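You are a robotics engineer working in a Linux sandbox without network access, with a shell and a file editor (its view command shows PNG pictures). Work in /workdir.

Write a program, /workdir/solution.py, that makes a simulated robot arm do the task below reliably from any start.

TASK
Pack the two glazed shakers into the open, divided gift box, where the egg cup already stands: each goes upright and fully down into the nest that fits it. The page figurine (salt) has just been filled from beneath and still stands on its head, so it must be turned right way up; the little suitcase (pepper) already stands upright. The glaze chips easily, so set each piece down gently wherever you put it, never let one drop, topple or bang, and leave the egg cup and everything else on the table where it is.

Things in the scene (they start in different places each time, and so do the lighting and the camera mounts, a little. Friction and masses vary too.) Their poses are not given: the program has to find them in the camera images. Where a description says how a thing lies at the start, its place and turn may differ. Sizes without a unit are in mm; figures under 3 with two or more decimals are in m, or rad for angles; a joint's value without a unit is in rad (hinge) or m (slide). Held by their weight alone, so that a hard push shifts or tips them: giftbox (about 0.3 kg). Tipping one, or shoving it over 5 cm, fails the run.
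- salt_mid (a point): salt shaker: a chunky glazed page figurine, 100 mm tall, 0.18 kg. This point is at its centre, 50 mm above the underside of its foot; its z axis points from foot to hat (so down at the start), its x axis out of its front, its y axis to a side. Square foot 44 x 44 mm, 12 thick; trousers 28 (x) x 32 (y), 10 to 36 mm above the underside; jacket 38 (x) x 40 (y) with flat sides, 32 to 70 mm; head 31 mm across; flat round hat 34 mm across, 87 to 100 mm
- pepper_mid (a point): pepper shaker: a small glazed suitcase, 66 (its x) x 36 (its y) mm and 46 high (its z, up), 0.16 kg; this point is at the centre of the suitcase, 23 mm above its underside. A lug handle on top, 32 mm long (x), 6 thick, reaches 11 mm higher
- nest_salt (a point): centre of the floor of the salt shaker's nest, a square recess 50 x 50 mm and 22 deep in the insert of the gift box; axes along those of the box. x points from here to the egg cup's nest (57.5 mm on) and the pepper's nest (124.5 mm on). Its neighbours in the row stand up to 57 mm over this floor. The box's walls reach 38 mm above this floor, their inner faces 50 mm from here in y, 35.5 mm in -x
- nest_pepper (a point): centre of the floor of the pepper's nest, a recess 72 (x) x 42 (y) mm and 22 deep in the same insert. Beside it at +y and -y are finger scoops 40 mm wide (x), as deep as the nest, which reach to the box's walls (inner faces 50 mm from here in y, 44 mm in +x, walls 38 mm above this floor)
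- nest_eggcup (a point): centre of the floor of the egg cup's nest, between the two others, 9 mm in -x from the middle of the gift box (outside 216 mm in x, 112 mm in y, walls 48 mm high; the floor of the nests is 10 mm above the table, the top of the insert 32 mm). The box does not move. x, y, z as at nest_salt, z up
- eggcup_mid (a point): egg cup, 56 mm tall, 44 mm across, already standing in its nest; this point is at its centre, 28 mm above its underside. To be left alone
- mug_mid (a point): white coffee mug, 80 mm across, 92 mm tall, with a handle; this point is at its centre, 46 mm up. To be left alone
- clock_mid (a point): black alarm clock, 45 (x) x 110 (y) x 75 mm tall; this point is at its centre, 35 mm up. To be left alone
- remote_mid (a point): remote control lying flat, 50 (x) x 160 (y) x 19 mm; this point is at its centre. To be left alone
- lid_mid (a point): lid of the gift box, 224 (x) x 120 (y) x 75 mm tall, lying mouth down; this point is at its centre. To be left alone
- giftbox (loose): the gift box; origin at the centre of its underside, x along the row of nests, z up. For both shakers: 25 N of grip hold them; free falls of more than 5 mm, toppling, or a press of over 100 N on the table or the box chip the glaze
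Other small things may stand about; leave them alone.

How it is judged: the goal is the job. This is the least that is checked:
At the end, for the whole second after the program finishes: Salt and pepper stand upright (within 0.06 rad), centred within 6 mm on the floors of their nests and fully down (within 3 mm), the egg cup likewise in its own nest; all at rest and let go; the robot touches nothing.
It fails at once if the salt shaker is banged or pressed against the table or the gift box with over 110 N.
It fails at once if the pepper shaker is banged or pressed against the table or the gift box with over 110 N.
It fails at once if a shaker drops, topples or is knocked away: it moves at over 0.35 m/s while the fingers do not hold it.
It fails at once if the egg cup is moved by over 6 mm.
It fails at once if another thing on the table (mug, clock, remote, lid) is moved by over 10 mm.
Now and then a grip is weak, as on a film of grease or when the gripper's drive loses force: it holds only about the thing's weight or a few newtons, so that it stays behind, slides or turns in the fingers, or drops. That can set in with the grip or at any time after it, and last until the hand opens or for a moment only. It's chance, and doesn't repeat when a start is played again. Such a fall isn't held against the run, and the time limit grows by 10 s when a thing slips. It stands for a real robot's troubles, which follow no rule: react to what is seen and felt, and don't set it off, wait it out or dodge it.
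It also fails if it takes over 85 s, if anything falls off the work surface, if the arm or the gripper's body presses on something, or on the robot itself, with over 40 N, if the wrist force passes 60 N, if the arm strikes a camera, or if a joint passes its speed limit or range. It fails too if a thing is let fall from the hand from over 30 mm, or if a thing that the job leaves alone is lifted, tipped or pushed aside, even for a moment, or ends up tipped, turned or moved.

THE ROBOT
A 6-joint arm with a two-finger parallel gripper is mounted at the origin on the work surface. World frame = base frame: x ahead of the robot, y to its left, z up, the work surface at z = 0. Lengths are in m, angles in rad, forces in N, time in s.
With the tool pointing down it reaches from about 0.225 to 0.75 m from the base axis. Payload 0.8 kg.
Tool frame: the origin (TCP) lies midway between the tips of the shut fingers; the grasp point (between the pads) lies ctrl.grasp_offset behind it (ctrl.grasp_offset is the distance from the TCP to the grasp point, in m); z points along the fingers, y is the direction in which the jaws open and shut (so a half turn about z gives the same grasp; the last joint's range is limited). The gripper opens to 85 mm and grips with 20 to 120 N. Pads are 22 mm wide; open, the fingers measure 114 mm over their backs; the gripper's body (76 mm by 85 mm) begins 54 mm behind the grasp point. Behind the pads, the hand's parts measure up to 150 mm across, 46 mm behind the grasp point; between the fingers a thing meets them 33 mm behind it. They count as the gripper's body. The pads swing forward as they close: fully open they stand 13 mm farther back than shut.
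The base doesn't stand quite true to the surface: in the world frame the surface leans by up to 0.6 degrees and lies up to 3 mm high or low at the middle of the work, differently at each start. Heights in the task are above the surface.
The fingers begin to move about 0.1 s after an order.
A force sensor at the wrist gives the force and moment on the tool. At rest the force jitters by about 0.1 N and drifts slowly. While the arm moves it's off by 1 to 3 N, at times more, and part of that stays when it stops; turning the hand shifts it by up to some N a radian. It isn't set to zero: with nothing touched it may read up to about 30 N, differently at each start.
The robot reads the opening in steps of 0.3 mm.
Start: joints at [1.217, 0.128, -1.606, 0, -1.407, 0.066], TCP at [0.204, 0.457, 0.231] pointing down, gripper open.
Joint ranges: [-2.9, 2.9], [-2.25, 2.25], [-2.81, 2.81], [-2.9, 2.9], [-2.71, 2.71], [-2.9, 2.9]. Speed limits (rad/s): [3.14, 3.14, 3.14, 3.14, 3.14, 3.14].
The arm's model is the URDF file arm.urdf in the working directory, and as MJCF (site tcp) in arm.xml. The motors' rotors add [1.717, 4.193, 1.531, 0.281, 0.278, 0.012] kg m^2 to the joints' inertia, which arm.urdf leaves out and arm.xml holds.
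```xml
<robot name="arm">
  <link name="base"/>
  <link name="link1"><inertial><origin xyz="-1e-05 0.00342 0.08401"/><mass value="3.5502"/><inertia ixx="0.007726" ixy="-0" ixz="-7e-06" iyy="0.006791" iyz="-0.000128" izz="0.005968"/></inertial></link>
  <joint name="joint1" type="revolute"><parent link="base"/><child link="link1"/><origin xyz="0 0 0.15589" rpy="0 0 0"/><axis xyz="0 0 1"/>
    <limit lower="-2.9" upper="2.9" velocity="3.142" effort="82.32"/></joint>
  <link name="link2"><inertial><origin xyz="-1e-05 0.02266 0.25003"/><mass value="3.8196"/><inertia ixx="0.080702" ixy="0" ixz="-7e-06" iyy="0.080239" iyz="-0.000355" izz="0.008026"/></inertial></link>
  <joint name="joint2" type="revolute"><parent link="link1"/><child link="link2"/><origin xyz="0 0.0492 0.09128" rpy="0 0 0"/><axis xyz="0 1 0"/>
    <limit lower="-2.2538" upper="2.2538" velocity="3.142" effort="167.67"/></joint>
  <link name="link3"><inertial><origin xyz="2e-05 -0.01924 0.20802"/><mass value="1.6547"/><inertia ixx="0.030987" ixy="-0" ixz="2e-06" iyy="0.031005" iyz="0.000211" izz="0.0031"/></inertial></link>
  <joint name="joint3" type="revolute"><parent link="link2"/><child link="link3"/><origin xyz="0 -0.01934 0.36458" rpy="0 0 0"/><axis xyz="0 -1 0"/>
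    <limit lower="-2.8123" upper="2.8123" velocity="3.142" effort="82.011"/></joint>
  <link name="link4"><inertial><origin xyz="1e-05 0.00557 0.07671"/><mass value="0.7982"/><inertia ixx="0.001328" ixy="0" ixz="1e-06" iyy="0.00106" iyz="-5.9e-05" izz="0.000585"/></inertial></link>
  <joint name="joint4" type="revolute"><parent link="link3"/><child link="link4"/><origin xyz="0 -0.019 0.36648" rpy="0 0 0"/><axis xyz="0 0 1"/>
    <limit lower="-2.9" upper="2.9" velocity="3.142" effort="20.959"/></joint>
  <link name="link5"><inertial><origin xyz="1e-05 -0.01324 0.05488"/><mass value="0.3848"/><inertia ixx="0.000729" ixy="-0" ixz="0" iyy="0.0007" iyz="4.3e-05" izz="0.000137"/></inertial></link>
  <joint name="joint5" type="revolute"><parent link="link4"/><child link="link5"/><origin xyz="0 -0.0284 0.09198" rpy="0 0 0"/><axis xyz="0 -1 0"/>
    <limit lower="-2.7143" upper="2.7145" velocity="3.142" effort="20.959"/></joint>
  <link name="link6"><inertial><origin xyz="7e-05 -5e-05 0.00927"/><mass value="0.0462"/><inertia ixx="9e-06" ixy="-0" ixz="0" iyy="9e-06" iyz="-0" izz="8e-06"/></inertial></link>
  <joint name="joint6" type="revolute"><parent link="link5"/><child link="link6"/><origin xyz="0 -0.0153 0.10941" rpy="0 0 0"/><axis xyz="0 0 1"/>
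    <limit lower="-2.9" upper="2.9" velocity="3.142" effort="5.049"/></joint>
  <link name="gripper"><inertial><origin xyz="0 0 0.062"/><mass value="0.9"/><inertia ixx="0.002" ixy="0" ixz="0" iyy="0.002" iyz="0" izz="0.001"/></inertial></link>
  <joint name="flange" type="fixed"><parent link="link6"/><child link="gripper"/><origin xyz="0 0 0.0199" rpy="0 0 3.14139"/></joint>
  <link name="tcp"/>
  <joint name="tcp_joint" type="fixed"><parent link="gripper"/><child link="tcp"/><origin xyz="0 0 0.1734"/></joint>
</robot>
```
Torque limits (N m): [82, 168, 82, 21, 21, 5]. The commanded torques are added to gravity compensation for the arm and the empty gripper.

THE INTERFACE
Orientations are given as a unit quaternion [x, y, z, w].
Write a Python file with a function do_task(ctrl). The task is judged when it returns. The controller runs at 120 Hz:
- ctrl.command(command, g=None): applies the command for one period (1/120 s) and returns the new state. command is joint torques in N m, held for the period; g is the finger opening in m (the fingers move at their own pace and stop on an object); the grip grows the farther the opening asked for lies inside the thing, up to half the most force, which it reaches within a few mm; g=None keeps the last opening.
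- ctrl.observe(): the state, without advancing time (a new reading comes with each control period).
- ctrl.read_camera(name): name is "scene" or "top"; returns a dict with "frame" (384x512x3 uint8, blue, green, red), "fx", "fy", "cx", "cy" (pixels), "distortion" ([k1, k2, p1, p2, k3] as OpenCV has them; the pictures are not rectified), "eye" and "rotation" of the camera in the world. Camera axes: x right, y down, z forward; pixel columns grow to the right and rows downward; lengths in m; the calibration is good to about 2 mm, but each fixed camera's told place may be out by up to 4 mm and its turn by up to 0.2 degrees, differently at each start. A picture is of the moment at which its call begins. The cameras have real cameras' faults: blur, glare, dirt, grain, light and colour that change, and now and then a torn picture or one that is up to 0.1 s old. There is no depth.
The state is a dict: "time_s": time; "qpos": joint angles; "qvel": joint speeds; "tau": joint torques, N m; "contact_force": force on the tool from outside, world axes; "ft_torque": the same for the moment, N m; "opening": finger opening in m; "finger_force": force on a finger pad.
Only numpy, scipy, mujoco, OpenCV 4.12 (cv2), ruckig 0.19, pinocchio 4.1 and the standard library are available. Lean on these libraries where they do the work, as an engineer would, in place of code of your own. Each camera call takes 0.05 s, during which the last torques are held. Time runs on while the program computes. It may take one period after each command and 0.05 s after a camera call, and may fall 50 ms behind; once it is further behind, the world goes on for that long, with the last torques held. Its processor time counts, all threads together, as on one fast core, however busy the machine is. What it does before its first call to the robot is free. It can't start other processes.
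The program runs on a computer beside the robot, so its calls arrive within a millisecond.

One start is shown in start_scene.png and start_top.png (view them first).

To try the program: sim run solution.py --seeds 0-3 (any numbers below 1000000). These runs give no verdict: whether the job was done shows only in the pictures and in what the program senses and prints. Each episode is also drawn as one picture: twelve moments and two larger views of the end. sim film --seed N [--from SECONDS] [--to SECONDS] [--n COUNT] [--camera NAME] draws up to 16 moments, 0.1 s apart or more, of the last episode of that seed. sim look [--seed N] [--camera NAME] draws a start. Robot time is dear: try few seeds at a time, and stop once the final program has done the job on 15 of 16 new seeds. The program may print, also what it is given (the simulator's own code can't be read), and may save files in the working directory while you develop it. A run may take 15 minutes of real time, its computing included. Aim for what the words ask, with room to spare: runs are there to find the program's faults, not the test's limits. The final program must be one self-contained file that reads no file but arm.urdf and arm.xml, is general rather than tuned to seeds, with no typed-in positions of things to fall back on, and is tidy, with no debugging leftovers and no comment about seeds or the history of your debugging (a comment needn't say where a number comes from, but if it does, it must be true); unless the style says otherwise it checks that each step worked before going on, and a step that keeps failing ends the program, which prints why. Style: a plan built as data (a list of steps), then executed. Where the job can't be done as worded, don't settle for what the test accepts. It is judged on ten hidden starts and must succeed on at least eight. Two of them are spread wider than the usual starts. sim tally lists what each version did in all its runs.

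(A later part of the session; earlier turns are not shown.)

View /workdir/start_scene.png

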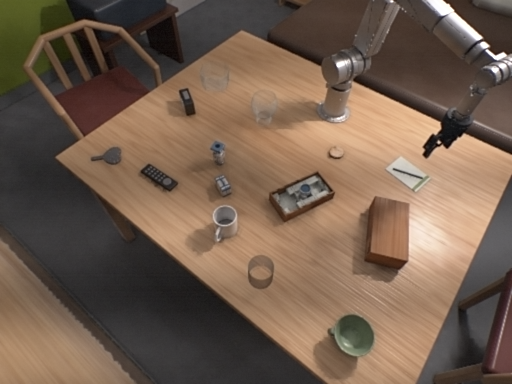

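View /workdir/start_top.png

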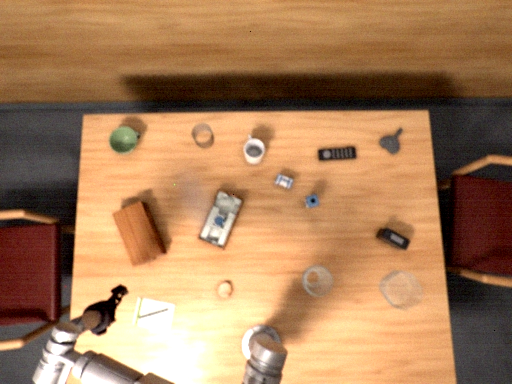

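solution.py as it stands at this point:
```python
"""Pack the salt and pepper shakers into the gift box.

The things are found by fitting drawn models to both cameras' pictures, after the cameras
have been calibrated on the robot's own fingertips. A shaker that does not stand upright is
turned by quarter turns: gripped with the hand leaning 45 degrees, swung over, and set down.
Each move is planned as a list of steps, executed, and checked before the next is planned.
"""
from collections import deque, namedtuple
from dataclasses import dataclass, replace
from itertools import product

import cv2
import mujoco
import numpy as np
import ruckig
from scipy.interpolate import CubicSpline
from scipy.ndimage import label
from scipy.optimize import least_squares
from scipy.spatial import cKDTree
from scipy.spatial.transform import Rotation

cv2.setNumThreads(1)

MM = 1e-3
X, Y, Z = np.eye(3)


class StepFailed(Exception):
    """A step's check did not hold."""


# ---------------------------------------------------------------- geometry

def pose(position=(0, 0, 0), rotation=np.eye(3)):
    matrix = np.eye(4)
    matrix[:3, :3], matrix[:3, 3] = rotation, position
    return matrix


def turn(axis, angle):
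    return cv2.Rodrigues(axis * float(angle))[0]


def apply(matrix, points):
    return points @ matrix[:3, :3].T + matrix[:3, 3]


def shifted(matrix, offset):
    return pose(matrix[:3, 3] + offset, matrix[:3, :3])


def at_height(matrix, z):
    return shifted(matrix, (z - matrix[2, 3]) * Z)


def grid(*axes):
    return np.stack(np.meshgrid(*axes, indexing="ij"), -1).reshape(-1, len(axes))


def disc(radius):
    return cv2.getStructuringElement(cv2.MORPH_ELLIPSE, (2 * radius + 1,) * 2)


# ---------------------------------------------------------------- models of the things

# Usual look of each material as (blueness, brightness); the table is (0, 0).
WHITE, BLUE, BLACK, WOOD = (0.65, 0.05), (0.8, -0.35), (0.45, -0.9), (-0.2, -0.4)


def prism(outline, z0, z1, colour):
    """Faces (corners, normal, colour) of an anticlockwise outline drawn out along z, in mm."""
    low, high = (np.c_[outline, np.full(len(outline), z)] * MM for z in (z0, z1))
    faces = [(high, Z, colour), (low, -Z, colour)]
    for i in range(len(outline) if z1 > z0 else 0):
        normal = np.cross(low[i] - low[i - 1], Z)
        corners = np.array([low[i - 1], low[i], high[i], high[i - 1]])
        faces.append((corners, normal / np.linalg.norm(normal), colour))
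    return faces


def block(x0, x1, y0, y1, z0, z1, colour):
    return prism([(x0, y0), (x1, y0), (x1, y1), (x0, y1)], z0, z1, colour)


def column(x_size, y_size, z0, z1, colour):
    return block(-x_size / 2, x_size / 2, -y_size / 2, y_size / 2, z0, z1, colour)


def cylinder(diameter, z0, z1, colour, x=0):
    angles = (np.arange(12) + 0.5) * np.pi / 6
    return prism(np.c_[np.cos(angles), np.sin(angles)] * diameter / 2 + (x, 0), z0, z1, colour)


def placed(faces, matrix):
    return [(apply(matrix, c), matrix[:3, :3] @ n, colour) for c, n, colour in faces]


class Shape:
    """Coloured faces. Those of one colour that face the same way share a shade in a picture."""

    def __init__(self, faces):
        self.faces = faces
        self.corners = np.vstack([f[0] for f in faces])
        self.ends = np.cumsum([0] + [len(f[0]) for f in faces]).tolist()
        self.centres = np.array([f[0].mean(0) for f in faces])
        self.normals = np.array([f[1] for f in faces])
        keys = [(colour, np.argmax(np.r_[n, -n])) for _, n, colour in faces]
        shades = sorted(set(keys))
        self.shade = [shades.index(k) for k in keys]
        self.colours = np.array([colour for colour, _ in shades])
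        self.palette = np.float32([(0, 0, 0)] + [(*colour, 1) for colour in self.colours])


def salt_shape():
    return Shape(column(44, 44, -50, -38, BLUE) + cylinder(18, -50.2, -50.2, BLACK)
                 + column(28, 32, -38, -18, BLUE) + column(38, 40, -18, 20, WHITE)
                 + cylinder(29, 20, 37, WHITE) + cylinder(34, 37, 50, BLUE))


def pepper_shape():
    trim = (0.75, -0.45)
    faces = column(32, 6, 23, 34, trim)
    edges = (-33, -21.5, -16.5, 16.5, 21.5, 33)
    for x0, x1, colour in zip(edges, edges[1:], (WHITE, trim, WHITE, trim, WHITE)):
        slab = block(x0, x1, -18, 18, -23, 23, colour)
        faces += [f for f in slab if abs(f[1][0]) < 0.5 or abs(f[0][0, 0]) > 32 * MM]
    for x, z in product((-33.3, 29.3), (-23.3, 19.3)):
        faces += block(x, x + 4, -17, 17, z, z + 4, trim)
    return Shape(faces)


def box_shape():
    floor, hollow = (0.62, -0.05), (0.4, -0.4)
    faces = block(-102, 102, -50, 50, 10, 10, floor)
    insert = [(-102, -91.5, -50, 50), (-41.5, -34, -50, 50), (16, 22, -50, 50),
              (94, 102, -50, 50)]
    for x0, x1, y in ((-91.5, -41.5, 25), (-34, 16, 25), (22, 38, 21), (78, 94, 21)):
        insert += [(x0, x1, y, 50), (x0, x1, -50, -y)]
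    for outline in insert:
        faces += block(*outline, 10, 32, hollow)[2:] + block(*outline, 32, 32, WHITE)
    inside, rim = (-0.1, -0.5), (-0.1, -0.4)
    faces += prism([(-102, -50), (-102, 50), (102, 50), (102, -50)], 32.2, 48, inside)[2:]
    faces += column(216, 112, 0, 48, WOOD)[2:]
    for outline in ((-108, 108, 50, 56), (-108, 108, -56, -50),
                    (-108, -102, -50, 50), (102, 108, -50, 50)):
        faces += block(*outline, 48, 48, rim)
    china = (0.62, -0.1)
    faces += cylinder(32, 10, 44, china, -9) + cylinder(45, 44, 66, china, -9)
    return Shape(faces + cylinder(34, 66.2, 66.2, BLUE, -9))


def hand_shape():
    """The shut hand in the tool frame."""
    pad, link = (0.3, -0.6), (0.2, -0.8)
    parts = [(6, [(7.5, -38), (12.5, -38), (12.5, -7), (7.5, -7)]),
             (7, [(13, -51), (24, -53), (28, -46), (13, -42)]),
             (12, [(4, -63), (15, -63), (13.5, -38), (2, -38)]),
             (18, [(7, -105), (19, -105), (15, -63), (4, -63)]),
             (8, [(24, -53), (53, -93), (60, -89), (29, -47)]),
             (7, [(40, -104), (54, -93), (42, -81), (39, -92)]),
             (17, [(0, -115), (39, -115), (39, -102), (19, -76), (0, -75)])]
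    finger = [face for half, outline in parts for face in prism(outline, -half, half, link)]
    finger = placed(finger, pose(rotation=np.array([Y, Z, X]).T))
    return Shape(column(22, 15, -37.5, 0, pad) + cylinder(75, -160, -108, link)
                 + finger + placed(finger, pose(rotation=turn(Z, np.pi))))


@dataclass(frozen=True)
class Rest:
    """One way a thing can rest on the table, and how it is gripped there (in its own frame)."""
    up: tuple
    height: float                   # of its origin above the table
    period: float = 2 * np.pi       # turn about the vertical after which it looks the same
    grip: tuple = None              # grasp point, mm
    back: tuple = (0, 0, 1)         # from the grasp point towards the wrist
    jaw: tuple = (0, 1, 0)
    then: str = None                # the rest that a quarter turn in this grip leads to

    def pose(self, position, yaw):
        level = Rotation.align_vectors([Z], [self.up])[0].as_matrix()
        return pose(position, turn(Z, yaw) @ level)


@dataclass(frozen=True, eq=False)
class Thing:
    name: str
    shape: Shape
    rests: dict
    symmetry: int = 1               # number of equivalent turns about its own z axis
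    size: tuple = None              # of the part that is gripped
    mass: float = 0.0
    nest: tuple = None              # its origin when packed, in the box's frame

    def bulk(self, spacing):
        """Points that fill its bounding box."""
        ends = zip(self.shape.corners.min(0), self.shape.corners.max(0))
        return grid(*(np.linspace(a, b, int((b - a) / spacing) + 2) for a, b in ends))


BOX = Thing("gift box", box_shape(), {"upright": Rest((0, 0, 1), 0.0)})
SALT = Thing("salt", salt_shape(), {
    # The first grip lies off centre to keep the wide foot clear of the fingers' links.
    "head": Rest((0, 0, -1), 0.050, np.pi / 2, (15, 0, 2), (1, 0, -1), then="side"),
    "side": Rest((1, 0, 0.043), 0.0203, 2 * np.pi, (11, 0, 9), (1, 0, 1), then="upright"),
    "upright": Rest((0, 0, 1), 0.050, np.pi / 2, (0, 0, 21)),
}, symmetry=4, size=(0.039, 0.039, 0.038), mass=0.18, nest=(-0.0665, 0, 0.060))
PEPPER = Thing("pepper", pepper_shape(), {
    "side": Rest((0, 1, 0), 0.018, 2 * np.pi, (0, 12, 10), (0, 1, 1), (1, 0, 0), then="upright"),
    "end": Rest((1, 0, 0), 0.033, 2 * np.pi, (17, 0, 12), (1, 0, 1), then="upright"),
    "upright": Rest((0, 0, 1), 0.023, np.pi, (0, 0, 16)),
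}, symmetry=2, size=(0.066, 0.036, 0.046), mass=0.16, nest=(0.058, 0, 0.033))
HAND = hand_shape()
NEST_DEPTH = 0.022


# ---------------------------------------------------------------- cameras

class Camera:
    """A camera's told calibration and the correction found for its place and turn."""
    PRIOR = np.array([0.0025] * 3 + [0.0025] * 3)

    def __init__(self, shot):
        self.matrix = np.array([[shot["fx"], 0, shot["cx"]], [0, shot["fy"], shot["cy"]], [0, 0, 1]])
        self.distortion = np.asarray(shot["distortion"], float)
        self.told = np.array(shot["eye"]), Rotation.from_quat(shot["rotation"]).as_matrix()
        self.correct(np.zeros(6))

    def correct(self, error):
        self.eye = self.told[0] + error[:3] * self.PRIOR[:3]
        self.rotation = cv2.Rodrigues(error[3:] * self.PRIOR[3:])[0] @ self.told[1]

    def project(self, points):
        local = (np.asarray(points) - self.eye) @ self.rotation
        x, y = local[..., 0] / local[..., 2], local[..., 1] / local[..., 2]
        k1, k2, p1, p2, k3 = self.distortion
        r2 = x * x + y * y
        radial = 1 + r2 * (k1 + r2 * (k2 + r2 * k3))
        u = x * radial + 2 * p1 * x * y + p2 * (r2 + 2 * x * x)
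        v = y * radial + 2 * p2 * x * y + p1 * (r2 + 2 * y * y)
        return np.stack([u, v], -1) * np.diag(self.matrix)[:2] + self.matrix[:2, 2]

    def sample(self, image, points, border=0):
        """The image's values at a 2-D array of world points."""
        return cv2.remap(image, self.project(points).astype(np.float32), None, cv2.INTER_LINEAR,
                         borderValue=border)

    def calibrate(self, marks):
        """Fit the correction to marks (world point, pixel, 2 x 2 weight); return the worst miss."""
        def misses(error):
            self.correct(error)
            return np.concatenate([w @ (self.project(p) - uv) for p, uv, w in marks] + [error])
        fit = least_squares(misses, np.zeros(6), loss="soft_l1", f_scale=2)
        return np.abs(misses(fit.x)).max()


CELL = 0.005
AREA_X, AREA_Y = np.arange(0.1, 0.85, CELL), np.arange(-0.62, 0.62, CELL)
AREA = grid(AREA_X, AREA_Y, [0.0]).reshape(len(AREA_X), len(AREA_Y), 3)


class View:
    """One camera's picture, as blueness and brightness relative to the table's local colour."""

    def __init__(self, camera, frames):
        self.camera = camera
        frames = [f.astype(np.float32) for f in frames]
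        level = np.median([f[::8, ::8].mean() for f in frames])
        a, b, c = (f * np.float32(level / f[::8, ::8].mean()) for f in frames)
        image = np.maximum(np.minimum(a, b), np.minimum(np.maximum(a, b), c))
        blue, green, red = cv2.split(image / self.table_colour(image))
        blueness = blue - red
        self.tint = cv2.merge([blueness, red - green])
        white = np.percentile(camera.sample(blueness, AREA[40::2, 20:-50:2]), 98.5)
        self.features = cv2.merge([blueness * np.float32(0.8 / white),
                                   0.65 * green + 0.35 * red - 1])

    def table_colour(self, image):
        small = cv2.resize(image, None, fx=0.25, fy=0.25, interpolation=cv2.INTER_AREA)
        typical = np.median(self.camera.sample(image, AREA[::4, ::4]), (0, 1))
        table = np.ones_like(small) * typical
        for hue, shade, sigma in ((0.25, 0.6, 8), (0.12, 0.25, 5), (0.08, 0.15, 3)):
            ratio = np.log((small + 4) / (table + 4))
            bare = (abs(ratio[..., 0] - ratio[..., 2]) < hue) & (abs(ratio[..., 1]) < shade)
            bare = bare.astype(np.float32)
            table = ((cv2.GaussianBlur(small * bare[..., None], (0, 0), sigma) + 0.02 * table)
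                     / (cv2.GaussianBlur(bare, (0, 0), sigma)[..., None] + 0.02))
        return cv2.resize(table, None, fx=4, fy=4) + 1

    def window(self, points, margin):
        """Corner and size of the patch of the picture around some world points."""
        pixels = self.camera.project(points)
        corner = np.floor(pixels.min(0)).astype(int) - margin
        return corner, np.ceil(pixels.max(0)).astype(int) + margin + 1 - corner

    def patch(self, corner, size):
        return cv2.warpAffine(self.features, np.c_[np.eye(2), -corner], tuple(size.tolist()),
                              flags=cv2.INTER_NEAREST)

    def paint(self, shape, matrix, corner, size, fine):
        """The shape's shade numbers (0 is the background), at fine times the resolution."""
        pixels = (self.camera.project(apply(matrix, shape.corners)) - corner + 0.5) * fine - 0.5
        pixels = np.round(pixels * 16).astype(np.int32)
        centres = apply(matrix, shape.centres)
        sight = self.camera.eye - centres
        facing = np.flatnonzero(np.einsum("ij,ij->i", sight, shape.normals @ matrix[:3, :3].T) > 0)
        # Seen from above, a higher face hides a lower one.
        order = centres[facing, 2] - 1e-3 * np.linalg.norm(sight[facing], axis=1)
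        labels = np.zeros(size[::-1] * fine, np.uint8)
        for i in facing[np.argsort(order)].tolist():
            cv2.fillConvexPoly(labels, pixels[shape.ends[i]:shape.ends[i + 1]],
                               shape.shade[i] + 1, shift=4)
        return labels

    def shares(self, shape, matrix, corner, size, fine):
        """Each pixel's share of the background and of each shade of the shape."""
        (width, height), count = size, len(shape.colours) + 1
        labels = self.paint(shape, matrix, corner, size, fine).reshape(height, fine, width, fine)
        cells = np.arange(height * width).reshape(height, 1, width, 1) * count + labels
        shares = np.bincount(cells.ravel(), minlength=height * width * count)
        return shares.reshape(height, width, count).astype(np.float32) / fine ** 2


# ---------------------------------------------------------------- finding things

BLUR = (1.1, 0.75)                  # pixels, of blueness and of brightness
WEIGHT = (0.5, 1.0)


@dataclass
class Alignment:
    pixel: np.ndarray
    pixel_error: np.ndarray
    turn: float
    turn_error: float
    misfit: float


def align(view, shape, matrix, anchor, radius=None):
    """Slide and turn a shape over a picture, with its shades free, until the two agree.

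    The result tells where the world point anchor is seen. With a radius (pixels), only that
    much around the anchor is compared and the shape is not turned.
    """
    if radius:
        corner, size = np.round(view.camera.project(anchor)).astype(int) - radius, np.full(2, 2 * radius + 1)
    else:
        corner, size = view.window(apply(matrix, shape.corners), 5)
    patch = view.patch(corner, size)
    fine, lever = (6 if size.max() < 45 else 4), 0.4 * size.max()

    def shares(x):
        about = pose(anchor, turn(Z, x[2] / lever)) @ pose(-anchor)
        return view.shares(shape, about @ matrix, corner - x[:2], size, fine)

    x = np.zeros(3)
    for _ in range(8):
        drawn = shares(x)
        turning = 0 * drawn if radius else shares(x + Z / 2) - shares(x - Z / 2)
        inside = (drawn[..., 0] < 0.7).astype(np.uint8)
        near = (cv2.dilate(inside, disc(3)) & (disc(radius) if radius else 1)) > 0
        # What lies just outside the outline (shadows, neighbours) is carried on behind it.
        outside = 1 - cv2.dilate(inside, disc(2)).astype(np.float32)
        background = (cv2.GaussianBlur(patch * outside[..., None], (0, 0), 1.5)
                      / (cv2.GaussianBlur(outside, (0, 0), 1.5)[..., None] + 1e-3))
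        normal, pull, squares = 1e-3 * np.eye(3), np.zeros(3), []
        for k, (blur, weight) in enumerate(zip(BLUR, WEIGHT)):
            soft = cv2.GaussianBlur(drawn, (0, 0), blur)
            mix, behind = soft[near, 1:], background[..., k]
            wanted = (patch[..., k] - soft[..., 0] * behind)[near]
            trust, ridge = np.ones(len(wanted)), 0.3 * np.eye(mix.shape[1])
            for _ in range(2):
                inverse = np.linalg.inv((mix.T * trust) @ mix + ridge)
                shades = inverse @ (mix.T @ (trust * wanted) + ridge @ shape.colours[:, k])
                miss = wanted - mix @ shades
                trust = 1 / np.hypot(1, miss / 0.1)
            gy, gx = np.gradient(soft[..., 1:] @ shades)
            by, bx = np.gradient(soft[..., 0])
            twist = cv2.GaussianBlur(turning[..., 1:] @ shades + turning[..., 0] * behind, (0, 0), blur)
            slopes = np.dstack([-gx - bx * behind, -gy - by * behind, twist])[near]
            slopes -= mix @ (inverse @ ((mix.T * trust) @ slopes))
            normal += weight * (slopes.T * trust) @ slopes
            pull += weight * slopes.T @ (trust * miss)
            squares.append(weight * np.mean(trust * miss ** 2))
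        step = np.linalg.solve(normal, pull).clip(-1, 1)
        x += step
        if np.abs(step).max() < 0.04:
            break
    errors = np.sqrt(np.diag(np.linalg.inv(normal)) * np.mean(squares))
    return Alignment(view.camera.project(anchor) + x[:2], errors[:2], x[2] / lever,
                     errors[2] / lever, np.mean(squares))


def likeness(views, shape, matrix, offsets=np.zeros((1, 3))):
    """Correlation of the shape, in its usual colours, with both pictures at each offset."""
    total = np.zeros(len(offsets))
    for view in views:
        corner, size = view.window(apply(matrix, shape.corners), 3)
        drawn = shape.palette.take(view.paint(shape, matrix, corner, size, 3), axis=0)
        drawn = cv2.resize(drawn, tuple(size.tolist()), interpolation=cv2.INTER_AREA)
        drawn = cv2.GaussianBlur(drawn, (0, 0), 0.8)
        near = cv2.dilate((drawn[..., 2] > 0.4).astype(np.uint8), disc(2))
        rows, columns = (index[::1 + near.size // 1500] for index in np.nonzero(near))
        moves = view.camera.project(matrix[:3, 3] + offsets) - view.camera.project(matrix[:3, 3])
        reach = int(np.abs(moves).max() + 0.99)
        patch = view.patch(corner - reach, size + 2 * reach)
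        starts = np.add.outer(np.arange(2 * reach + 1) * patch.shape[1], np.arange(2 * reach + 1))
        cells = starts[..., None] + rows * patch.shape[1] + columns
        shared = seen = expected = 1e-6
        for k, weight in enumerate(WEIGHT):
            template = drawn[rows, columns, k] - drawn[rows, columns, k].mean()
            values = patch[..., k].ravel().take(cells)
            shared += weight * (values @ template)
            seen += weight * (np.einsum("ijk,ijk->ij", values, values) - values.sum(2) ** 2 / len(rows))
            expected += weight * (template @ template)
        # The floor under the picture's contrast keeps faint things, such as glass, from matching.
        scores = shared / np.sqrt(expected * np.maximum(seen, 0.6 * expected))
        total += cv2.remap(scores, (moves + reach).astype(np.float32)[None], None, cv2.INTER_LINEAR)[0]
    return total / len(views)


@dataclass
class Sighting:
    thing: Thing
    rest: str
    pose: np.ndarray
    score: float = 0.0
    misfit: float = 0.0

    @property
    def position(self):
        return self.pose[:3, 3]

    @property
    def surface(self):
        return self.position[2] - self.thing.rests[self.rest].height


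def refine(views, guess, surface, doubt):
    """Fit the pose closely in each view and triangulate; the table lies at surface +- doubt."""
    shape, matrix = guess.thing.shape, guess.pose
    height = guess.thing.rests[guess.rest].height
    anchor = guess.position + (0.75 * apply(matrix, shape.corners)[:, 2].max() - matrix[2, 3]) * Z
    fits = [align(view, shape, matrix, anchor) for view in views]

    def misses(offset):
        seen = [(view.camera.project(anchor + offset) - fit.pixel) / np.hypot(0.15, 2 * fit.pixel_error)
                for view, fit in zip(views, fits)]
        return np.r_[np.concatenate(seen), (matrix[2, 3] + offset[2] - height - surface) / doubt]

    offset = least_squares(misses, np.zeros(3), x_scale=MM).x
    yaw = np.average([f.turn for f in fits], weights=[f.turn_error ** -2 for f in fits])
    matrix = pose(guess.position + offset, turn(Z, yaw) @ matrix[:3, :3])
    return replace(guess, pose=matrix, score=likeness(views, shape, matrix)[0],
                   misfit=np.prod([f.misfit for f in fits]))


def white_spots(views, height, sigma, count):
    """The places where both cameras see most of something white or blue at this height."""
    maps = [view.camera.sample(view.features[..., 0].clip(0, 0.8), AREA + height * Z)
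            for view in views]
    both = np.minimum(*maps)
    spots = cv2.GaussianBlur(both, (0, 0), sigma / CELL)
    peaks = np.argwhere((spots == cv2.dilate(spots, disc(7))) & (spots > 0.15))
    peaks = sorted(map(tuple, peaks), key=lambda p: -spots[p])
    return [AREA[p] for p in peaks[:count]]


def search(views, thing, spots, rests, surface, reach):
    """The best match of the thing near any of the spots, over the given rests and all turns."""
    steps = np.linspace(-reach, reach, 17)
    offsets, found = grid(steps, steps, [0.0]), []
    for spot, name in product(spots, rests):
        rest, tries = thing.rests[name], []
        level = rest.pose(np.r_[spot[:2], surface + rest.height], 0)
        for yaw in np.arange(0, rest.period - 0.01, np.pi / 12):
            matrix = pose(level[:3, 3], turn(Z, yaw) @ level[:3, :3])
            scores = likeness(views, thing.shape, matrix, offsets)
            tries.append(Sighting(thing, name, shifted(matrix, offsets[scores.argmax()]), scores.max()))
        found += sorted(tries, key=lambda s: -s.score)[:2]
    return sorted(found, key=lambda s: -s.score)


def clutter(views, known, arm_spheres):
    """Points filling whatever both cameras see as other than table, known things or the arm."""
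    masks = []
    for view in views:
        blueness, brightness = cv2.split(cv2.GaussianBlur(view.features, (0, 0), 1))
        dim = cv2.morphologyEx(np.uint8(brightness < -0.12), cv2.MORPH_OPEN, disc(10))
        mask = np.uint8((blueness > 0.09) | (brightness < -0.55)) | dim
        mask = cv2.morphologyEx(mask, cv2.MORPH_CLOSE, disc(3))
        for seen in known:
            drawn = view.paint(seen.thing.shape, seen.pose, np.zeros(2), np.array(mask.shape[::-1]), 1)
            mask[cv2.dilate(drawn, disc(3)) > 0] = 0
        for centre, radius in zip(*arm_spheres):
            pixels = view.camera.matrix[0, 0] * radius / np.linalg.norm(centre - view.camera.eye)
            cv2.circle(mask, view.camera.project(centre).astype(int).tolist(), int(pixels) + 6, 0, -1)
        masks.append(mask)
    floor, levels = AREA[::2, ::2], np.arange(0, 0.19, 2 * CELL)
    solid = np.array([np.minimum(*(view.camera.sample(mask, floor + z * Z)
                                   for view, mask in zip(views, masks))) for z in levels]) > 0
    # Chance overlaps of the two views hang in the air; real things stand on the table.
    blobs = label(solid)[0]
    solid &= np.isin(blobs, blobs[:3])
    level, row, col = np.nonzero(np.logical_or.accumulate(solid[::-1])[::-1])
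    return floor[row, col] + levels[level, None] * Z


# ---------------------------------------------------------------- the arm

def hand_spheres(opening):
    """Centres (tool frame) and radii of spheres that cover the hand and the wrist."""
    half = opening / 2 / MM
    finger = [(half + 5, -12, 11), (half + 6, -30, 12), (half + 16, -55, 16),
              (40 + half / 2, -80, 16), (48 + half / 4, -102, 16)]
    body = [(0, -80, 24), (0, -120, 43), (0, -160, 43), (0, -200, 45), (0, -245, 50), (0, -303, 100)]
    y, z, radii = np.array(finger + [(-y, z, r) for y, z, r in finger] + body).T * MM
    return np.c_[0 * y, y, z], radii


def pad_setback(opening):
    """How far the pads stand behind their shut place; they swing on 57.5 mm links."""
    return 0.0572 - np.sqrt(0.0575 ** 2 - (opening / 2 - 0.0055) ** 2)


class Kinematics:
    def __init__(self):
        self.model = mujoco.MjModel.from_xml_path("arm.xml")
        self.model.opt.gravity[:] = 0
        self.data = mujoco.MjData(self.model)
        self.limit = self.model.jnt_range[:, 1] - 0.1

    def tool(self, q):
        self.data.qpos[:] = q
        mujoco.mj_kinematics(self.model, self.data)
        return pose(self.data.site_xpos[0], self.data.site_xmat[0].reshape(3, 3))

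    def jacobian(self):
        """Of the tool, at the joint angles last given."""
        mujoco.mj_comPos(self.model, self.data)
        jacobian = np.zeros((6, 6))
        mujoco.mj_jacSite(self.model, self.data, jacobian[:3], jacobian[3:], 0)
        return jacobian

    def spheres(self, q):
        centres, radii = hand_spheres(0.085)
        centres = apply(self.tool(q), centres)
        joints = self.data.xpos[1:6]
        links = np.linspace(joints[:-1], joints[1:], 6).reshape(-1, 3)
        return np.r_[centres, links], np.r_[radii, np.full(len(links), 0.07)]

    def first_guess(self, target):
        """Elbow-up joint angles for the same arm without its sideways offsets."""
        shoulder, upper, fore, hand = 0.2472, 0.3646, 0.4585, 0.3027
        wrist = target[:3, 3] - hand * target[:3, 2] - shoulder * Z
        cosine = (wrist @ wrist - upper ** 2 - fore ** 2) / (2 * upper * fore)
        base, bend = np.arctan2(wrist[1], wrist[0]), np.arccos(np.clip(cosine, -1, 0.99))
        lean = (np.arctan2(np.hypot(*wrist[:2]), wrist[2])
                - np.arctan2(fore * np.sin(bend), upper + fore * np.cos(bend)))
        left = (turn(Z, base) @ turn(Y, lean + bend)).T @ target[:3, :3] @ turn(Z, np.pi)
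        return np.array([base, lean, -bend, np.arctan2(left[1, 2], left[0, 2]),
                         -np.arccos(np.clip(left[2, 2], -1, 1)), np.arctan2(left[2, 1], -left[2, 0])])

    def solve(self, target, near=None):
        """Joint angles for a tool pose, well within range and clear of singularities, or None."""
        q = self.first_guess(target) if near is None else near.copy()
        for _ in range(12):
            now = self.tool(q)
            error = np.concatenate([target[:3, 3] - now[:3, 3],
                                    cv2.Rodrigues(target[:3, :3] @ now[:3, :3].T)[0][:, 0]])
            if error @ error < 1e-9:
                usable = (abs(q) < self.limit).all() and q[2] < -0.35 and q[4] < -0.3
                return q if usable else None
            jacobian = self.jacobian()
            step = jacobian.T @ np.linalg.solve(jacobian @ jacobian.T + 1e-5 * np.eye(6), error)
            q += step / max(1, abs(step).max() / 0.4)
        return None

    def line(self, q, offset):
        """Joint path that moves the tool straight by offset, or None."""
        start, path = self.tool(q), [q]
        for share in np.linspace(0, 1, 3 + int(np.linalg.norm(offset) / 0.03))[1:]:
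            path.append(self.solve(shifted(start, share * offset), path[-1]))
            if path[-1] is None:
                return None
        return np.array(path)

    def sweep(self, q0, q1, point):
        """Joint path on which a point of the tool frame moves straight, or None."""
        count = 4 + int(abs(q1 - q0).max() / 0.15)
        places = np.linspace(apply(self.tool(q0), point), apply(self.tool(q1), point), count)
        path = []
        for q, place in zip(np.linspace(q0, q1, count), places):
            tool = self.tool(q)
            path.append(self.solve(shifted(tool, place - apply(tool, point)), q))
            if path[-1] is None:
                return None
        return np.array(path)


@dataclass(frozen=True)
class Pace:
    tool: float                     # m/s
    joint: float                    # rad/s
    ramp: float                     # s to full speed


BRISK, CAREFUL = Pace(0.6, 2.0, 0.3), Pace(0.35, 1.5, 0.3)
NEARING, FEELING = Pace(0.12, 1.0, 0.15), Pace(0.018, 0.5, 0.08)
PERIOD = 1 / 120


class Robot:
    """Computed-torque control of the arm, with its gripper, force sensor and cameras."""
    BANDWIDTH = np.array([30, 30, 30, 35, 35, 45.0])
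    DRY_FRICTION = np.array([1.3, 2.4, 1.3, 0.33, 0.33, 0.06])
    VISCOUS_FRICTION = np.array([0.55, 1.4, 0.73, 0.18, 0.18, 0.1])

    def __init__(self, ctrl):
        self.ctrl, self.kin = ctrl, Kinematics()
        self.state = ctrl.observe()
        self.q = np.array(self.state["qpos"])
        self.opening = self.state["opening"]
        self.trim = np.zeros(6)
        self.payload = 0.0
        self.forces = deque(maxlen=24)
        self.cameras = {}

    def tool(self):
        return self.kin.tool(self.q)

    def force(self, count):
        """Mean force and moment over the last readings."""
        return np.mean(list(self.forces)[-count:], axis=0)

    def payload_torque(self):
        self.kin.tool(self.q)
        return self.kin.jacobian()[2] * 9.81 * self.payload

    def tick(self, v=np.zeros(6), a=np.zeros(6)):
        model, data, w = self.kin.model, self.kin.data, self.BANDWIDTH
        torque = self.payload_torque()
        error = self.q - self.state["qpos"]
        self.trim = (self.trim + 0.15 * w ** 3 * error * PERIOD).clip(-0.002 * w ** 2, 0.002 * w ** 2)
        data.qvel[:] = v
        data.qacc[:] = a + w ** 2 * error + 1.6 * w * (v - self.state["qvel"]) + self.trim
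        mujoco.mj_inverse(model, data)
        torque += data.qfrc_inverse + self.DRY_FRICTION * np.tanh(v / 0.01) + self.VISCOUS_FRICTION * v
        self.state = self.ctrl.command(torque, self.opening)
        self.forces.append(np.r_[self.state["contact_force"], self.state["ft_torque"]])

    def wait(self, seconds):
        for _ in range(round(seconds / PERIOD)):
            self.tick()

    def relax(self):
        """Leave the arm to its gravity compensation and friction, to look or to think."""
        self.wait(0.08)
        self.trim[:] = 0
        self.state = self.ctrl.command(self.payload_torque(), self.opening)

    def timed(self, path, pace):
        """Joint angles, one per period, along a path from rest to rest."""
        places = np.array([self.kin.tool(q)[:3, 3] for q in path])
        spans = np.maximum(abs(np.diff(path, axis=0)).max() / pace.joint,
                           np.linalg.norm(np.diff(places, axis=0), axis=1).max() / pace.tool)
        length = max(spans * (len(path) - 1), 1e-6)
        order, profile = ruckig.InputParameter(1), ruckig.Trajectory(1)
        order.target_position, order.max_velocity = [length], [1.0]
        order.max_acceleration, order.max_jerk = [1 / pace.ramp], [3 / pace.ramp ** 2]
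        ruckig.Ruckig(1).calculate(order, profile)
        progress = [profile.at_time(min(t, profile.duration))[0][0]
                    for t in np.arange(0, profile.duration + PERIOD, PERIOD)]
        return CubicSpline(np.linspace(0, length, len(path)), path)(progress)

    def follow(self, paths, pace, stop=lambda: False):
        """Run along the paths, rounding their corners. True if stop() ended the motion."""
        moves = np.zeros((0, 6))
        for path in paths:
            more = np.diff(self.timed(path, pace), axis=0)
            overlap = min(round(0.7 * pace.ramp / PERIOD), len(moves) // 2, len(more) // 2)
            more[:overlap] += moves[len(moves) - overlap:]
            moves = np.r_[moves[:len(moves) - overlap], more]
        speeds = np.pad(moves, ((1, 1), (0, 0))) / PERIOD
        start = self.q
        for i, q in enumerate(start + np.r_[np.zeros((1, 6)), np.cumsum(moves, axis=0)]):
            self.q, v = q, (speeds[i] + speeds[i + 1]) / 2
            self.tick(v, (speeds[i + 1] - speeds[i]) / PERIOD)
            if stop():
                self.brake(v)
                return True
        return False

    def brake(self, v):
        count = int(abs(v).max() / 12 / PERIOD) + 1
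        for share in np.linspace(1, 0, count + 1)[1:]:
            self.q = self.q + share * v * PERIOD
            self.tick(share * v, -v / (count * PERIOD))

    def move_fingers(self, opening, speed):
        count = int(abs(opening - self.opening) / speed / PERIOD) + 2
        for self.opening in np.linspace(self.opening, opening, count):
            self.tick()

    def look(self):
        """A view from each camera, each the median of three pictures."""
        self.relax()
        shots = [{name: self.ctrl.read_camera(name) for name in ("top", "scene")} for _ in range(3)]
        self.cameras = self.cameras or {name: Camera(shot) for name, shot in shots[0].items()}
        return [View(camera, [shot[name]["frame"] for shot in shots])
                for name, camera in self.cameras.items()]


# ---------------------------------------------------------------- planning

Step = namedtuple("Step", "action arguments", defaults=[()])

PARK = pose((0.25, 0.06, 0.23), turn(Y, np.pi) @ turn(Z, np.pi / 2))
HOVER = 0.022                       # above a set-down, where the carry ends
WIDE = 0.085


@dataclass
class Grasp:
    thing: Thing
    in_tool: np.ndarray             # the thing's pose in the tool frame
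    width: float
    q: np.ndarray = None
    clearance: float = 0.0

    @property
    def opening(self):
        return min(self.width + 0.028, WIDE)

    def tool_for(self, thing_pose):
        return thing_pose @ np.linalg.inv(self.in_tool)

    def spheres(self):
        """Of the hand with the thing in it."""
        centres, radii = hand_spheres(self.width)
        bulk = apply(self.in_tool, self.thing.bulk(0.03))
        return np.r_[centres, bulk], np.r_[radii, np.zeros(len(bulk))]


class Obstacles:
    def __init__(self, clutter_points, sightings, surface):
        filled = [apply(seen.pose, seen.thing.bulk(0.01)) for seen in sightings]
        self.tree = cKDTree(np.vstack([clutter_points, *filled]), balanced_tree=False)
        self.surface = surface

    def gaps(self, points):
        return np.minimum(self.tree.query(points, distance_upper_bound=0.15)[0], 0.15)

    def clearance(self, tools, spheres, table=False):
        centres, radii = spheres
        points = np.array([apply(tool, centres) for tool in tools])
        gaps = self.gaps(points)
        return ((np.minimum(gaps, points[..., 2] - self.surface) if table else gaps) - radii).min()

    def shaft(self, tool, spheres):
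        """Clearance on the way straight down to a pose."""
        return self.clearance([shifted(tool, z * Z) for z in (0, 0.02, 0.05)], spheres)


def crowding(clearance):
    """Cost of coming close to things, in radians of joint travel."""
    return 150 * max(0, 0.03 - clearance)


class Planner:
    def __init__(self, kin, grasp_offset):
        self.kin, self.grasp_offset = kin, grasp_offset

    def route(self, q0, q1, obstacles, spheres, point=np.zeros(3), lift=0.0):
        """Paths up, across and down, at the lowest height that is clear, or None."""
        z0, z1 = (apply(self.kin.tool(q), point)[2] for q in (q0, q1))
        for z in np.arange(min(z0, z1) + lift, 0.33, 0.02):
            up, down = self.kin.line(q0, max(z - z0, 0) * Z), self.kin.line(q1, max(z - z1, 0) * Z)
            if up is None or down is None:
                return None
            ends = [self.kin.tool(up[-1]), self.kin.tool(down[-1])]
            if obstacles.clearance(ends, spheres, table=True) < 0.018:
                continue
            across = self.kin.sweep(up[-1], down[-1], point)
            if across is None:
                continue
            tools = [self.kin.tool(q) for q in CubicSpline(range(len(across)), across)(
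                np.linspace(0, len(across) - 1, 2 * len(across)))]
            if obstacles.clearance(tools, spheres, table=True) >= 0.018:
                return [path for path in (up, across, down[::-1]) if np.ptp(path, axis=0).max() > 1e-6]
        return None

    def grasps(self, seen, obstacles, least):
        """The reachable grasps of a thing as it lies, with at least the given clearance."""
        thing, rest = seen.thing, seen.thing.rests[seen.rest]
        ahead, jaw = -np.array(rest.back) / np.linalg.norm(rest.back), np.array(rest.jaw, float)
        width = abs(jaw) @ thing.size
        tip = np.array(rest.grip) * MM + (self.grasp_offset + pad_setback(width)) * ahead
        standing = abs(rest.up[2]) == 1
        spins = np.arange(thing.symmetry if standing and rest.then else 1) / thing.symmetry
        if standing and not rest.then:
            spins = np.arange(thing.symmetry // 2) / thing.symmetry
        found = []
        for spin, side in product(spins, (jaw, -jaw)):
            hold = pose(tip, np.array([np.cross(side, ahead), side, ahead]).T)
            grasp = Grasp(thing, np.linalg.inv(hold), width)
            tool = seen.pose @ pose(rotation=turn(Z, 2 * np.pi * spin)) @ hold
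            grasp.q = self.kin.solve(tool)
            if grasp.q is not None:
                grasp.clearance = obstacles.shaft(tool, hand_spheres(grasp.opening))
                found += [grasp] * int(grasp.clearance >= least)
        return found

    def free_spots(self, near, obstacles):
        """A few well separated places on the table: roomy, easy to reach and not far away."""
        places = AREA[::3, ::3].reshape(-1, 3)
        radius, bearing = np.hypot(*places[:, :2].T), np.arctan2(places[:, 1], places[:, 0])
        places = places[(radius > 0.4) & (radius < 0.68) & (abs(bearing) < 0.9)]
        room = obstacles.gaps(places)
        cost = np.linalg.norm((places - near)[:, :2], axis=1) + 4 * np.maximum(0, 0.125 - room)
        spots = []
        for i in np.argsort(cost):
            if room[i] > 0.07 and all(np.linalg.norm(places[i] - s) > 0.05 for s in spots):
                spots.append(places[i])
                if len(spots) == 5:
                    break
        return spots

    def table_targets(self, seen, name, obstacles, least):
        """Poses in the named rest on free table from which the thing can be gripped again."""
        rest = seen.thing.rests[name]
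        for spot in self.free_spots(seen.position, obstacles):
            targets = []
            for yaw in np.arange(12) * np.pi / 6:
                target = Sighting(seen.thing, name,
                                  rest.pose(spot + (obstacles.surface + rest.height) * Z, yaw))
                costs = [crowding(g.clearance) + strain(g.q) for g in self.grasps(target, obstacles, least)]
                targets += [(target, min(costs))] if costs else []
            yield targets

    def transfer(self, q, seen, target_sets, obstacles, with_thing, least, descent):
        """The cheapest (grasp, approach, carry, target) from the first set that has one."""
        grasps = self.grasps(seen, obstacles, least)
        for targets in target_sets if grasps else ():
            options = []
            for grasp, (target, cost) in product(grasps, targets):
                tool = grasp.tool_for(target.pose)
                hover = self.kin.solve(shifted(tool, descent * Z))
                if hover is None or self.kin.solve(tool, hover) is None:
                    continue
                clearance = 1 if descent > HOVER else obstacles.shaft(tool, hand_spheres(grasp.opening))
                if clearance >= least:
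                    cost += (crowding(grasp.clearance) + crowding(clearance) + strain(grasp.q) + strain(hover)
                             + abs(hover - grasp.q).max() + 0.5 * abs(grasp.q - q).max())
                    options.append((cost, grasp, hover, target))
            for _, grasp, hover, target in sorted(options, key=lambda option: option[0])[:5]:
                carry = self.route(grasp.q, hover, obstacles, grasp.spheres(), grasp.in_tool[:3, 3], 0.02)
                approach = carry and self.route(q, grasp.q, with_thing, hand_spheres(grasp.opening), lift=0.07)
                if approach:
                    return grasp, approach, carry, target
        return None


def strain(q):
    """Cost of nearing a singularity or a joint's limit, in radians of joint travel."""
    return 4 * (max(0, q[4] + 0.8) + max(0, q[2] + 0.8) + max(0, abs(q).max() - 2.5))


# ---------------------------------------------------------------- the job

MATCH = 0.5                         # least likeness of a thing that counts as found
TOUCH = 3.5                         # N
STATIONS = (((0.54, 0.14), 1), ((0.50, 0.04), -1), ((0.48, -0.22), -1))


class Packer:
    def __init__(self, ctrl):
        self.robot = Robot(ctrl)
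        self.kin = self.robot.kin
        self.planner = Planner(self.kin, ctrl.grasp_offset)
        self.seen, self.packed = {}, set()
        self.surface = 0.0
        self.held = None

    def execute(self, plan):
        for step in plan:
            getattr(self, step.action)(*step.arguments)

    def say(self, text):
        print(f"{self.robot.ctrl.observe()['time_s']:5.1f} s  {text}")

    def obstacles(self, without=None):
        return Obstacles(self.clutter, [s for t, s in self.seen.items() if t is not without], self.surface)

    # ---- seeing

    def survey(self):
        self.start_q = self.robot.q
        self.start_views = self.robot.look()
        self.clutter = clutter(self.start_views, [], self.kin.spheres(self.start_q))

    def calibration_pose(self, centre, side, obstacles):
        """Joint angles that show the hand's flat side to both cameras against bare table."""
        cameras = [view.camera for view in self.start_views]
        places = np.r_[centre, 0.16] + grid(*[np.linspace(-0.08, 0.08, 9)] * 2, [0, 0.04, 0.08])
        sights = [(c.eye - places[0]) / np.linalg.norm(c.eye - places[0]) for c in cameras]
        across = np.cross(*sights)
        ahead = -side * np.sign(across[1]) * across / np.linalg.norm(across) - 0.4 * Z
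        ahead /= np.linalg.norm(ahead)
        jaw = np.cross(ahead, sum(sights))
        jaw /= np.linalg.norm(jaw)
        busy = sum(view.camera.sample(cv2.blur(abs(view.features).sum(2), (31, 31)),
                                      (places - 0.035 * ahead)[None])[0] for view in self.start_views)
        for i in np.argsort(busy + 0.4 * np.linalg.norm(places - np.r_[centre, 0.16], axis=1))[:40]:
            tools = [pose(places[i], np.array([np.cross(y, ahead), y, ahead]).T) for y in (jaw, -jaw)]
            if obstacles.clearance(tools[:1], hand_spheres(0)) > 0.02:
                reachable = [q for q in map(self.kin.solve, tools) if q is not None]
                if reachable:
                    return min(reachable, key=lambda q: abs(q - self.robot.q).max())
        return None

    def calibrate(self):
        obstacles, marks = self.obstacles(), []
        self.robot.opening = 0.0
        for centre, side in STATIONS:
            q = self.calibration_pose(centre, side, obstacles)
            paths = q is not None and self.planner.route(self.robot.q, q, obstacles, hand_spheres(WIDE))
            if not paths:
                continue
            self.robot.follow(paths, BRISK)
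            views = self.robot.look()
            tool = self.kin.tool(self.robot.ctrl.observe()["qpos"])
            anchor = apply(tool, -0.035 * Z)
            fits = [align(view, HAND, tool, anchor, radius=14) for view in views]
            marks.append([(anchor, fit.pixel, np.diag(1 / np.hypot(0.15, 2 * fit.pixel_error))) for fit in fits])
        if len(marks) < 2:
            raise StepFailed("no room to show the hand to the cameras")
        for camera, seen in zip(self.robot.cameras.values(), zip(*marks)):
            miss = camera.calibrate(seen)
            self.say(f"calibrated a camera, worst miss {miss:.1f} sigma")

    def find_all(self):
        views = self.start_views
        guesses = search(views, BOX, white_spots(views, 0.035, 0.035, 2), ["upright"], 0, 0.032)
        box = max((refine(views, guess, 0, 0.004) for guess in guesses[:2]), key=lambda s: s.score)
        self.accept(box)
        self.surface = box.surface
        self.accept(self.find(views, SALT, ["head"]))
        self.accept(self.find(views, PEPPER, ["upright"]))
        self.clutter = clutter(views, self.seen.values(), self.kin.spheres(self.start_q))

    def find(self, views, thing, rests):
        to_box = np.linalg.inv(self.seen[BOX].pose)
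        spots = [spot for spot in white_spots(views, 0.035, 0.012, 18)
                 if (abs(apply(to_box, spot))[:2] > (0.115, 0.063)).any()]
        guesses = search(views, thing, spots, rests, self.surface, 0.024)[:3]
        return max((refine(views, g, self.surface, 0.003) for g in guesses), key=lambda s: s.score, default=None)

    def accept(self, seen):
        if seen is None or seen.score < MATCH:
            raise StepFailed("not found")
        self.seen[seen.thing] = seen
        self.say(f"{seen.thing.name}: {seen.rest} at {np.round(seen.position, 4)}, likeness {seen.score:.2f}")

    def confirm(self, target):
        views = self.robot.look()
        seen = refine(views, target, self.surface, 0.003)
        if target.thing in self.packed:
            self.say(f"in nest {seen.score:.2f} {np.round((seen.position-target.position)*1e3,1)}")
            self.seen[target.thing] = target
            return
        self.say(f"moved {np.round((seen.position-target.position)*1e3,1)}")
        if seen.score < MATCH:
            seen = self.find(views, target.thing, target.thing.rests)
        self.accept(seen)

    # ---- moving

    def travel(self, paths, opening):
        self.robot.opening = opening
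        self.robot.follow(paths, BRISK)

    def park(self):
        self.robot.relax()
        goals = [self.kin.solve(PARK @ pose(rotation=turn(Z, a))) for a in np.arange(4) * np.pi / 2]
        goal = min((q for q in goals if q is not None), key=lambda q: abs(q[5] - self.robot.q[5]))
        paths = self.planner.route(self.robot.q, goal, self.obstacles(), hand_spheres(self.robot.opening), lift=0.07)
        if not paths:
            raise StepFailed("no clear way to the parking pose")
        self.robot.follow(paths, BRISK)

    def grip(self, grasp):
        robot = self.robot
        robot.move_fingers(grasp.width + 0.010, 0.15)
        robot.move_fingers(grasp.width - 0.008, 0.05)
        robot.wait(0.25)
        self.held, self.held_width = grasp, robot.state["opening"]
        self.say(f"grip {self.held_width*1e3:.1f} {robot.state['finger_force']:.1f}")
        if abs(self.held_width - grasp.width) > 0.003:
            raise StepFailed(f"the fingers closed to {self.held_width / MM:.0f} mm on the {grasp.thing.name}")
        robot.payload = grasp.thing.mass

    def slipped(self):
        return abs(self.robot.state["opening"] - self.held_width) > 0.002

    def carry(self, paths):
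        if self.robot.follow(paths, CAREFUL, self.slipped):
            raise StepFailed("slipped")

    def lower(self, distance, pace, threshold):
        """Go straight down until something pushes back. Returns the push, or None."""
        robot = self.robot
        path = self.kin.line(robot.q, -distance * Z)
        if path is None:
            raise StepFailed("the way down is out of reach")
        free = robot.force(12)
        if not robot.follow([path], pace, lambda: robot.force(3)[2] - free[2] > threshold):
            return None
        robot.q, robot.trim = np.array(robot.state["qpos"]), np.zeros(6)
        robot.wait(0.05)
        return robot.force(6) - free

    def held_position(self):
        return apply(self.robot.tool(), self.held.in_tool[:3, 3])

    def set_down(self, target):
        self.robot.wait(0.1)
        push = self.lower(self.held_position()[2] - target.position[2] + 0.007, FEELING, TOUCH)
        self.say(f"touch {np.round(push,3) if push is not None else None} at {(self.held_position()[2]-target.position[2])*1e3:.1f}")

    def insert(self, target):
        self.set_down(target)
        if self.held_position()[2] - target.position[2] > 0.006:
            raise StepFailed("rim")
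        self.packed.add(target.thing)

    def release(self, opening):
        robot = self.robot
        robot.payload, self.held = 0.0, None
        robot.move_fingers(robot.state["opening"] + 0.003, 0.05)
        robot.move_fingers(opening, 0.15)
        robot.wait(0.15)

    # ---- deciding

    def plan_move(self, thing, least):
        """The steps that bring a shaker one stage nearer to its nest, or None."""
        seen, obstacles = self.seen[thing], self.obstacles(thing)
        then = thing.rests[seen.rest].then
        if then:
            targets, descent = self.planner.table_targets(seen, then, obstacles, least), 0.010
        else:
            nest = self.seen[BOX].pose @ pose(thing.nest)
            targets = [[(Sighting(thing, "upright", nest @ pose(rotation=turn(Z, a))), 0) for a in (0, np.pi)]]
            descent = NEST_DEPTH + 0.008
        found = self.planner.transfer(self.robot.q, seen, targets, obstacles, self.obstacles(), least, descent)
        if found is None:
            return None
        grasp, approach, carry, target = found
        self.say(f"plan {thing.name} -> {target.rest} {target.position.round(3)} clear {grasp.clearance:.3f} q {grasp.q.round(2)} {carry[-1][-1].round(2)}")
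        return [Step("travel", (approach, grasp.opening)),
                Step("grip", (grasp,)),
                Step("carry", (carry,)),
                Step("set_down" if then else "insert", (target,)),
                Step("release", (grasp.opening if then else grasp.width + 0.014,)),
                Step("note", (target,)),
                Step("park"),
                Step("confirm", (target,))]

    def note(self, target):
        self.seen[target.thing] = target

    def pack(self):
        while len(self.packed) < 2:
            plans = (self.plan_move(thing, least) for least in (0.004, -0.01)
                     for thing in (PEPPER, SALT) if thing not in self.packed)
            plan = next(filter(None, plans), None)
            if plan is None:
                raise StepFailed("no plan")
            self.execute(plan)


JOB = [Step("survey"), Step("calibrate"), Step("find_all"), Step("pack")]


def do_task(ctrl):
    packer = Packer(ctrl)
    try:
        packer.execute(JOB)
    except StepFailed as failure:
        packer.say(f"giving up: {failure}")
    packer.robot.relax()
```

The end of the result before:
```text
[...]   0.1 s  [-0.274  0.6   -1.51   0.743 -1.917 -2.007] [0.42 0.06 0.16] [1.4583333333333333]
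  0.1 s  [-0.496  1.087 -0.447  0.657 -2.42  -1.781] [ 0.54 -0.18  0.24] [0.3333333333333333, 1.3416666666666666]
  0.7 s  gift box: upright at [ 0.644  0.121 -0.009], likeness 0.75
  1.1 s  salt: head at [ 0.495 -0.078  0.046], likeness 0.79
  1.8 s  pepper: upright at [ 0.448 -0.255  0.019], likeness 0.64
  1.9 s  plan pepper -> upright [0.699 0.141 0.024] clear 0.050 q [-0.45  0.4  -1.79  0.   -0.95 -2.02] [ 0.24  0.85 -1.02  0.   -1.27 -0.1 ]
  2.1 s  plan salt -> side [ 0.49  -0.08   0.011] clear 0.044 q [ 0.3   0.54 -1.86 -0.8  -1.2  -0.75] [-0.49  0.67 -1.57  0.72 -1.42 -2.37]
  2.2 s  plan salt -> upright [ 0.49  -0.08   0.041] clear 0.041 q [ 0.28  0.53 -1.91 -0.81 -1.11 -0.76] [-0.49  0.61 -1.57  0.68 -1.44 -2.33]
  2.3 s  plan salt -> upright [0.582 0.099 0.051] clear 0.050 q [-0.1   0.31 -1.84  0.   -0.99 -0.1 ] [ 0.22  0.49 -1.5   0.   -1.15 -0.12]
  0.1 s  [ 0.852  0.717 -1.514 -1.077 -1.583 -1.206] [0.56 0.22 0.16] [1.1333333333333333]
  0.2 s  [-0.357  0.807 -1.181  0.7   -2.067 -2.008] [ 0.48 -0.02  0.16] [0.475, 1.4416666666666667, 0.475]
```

View /workdir/pics/f.png

```bash
cd /workdir; sed -i 's/Rest((1, 0, 0.043)/Rest((1, 0, -0.043)/' p1_vision.py; cat p1_vision.py p2_rest.py > solution.py; OMP_NUM_THREADS=1 python to.py | grep -c "NO PLAN"
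```

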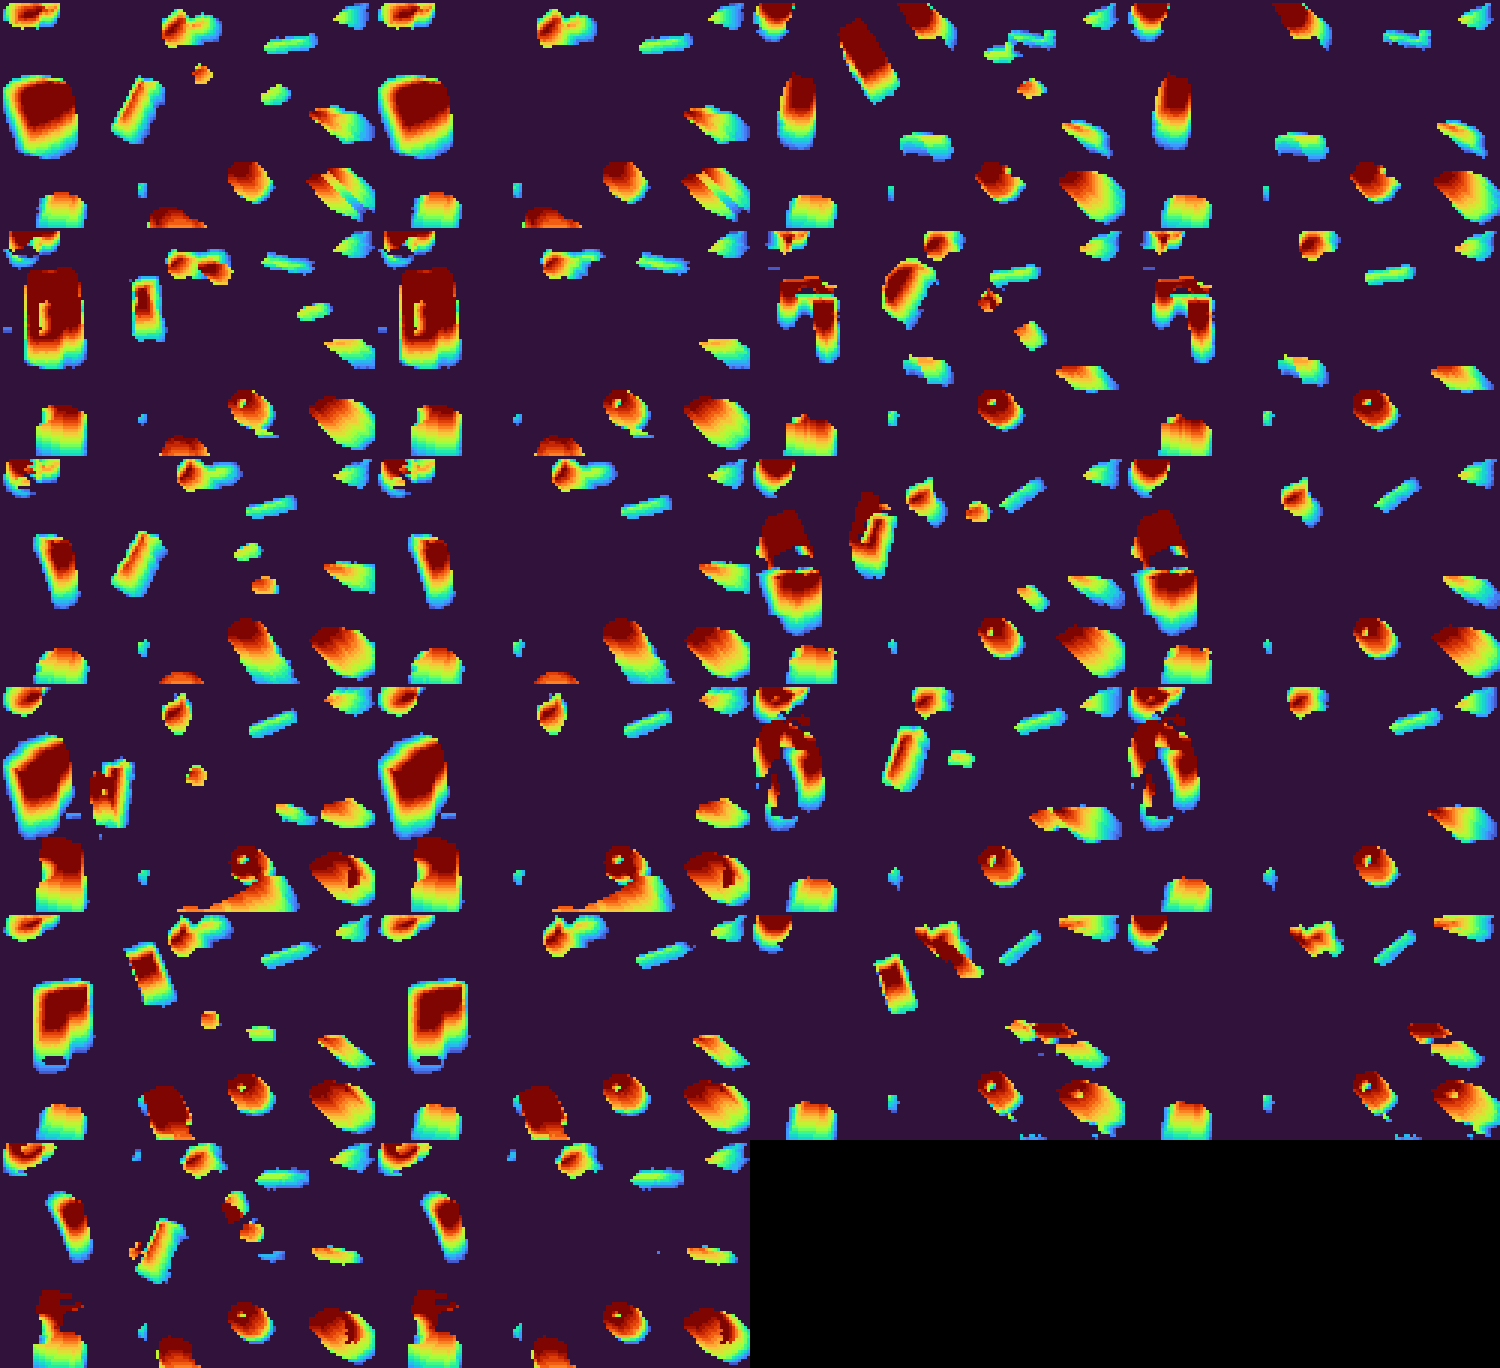

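```text
2
```

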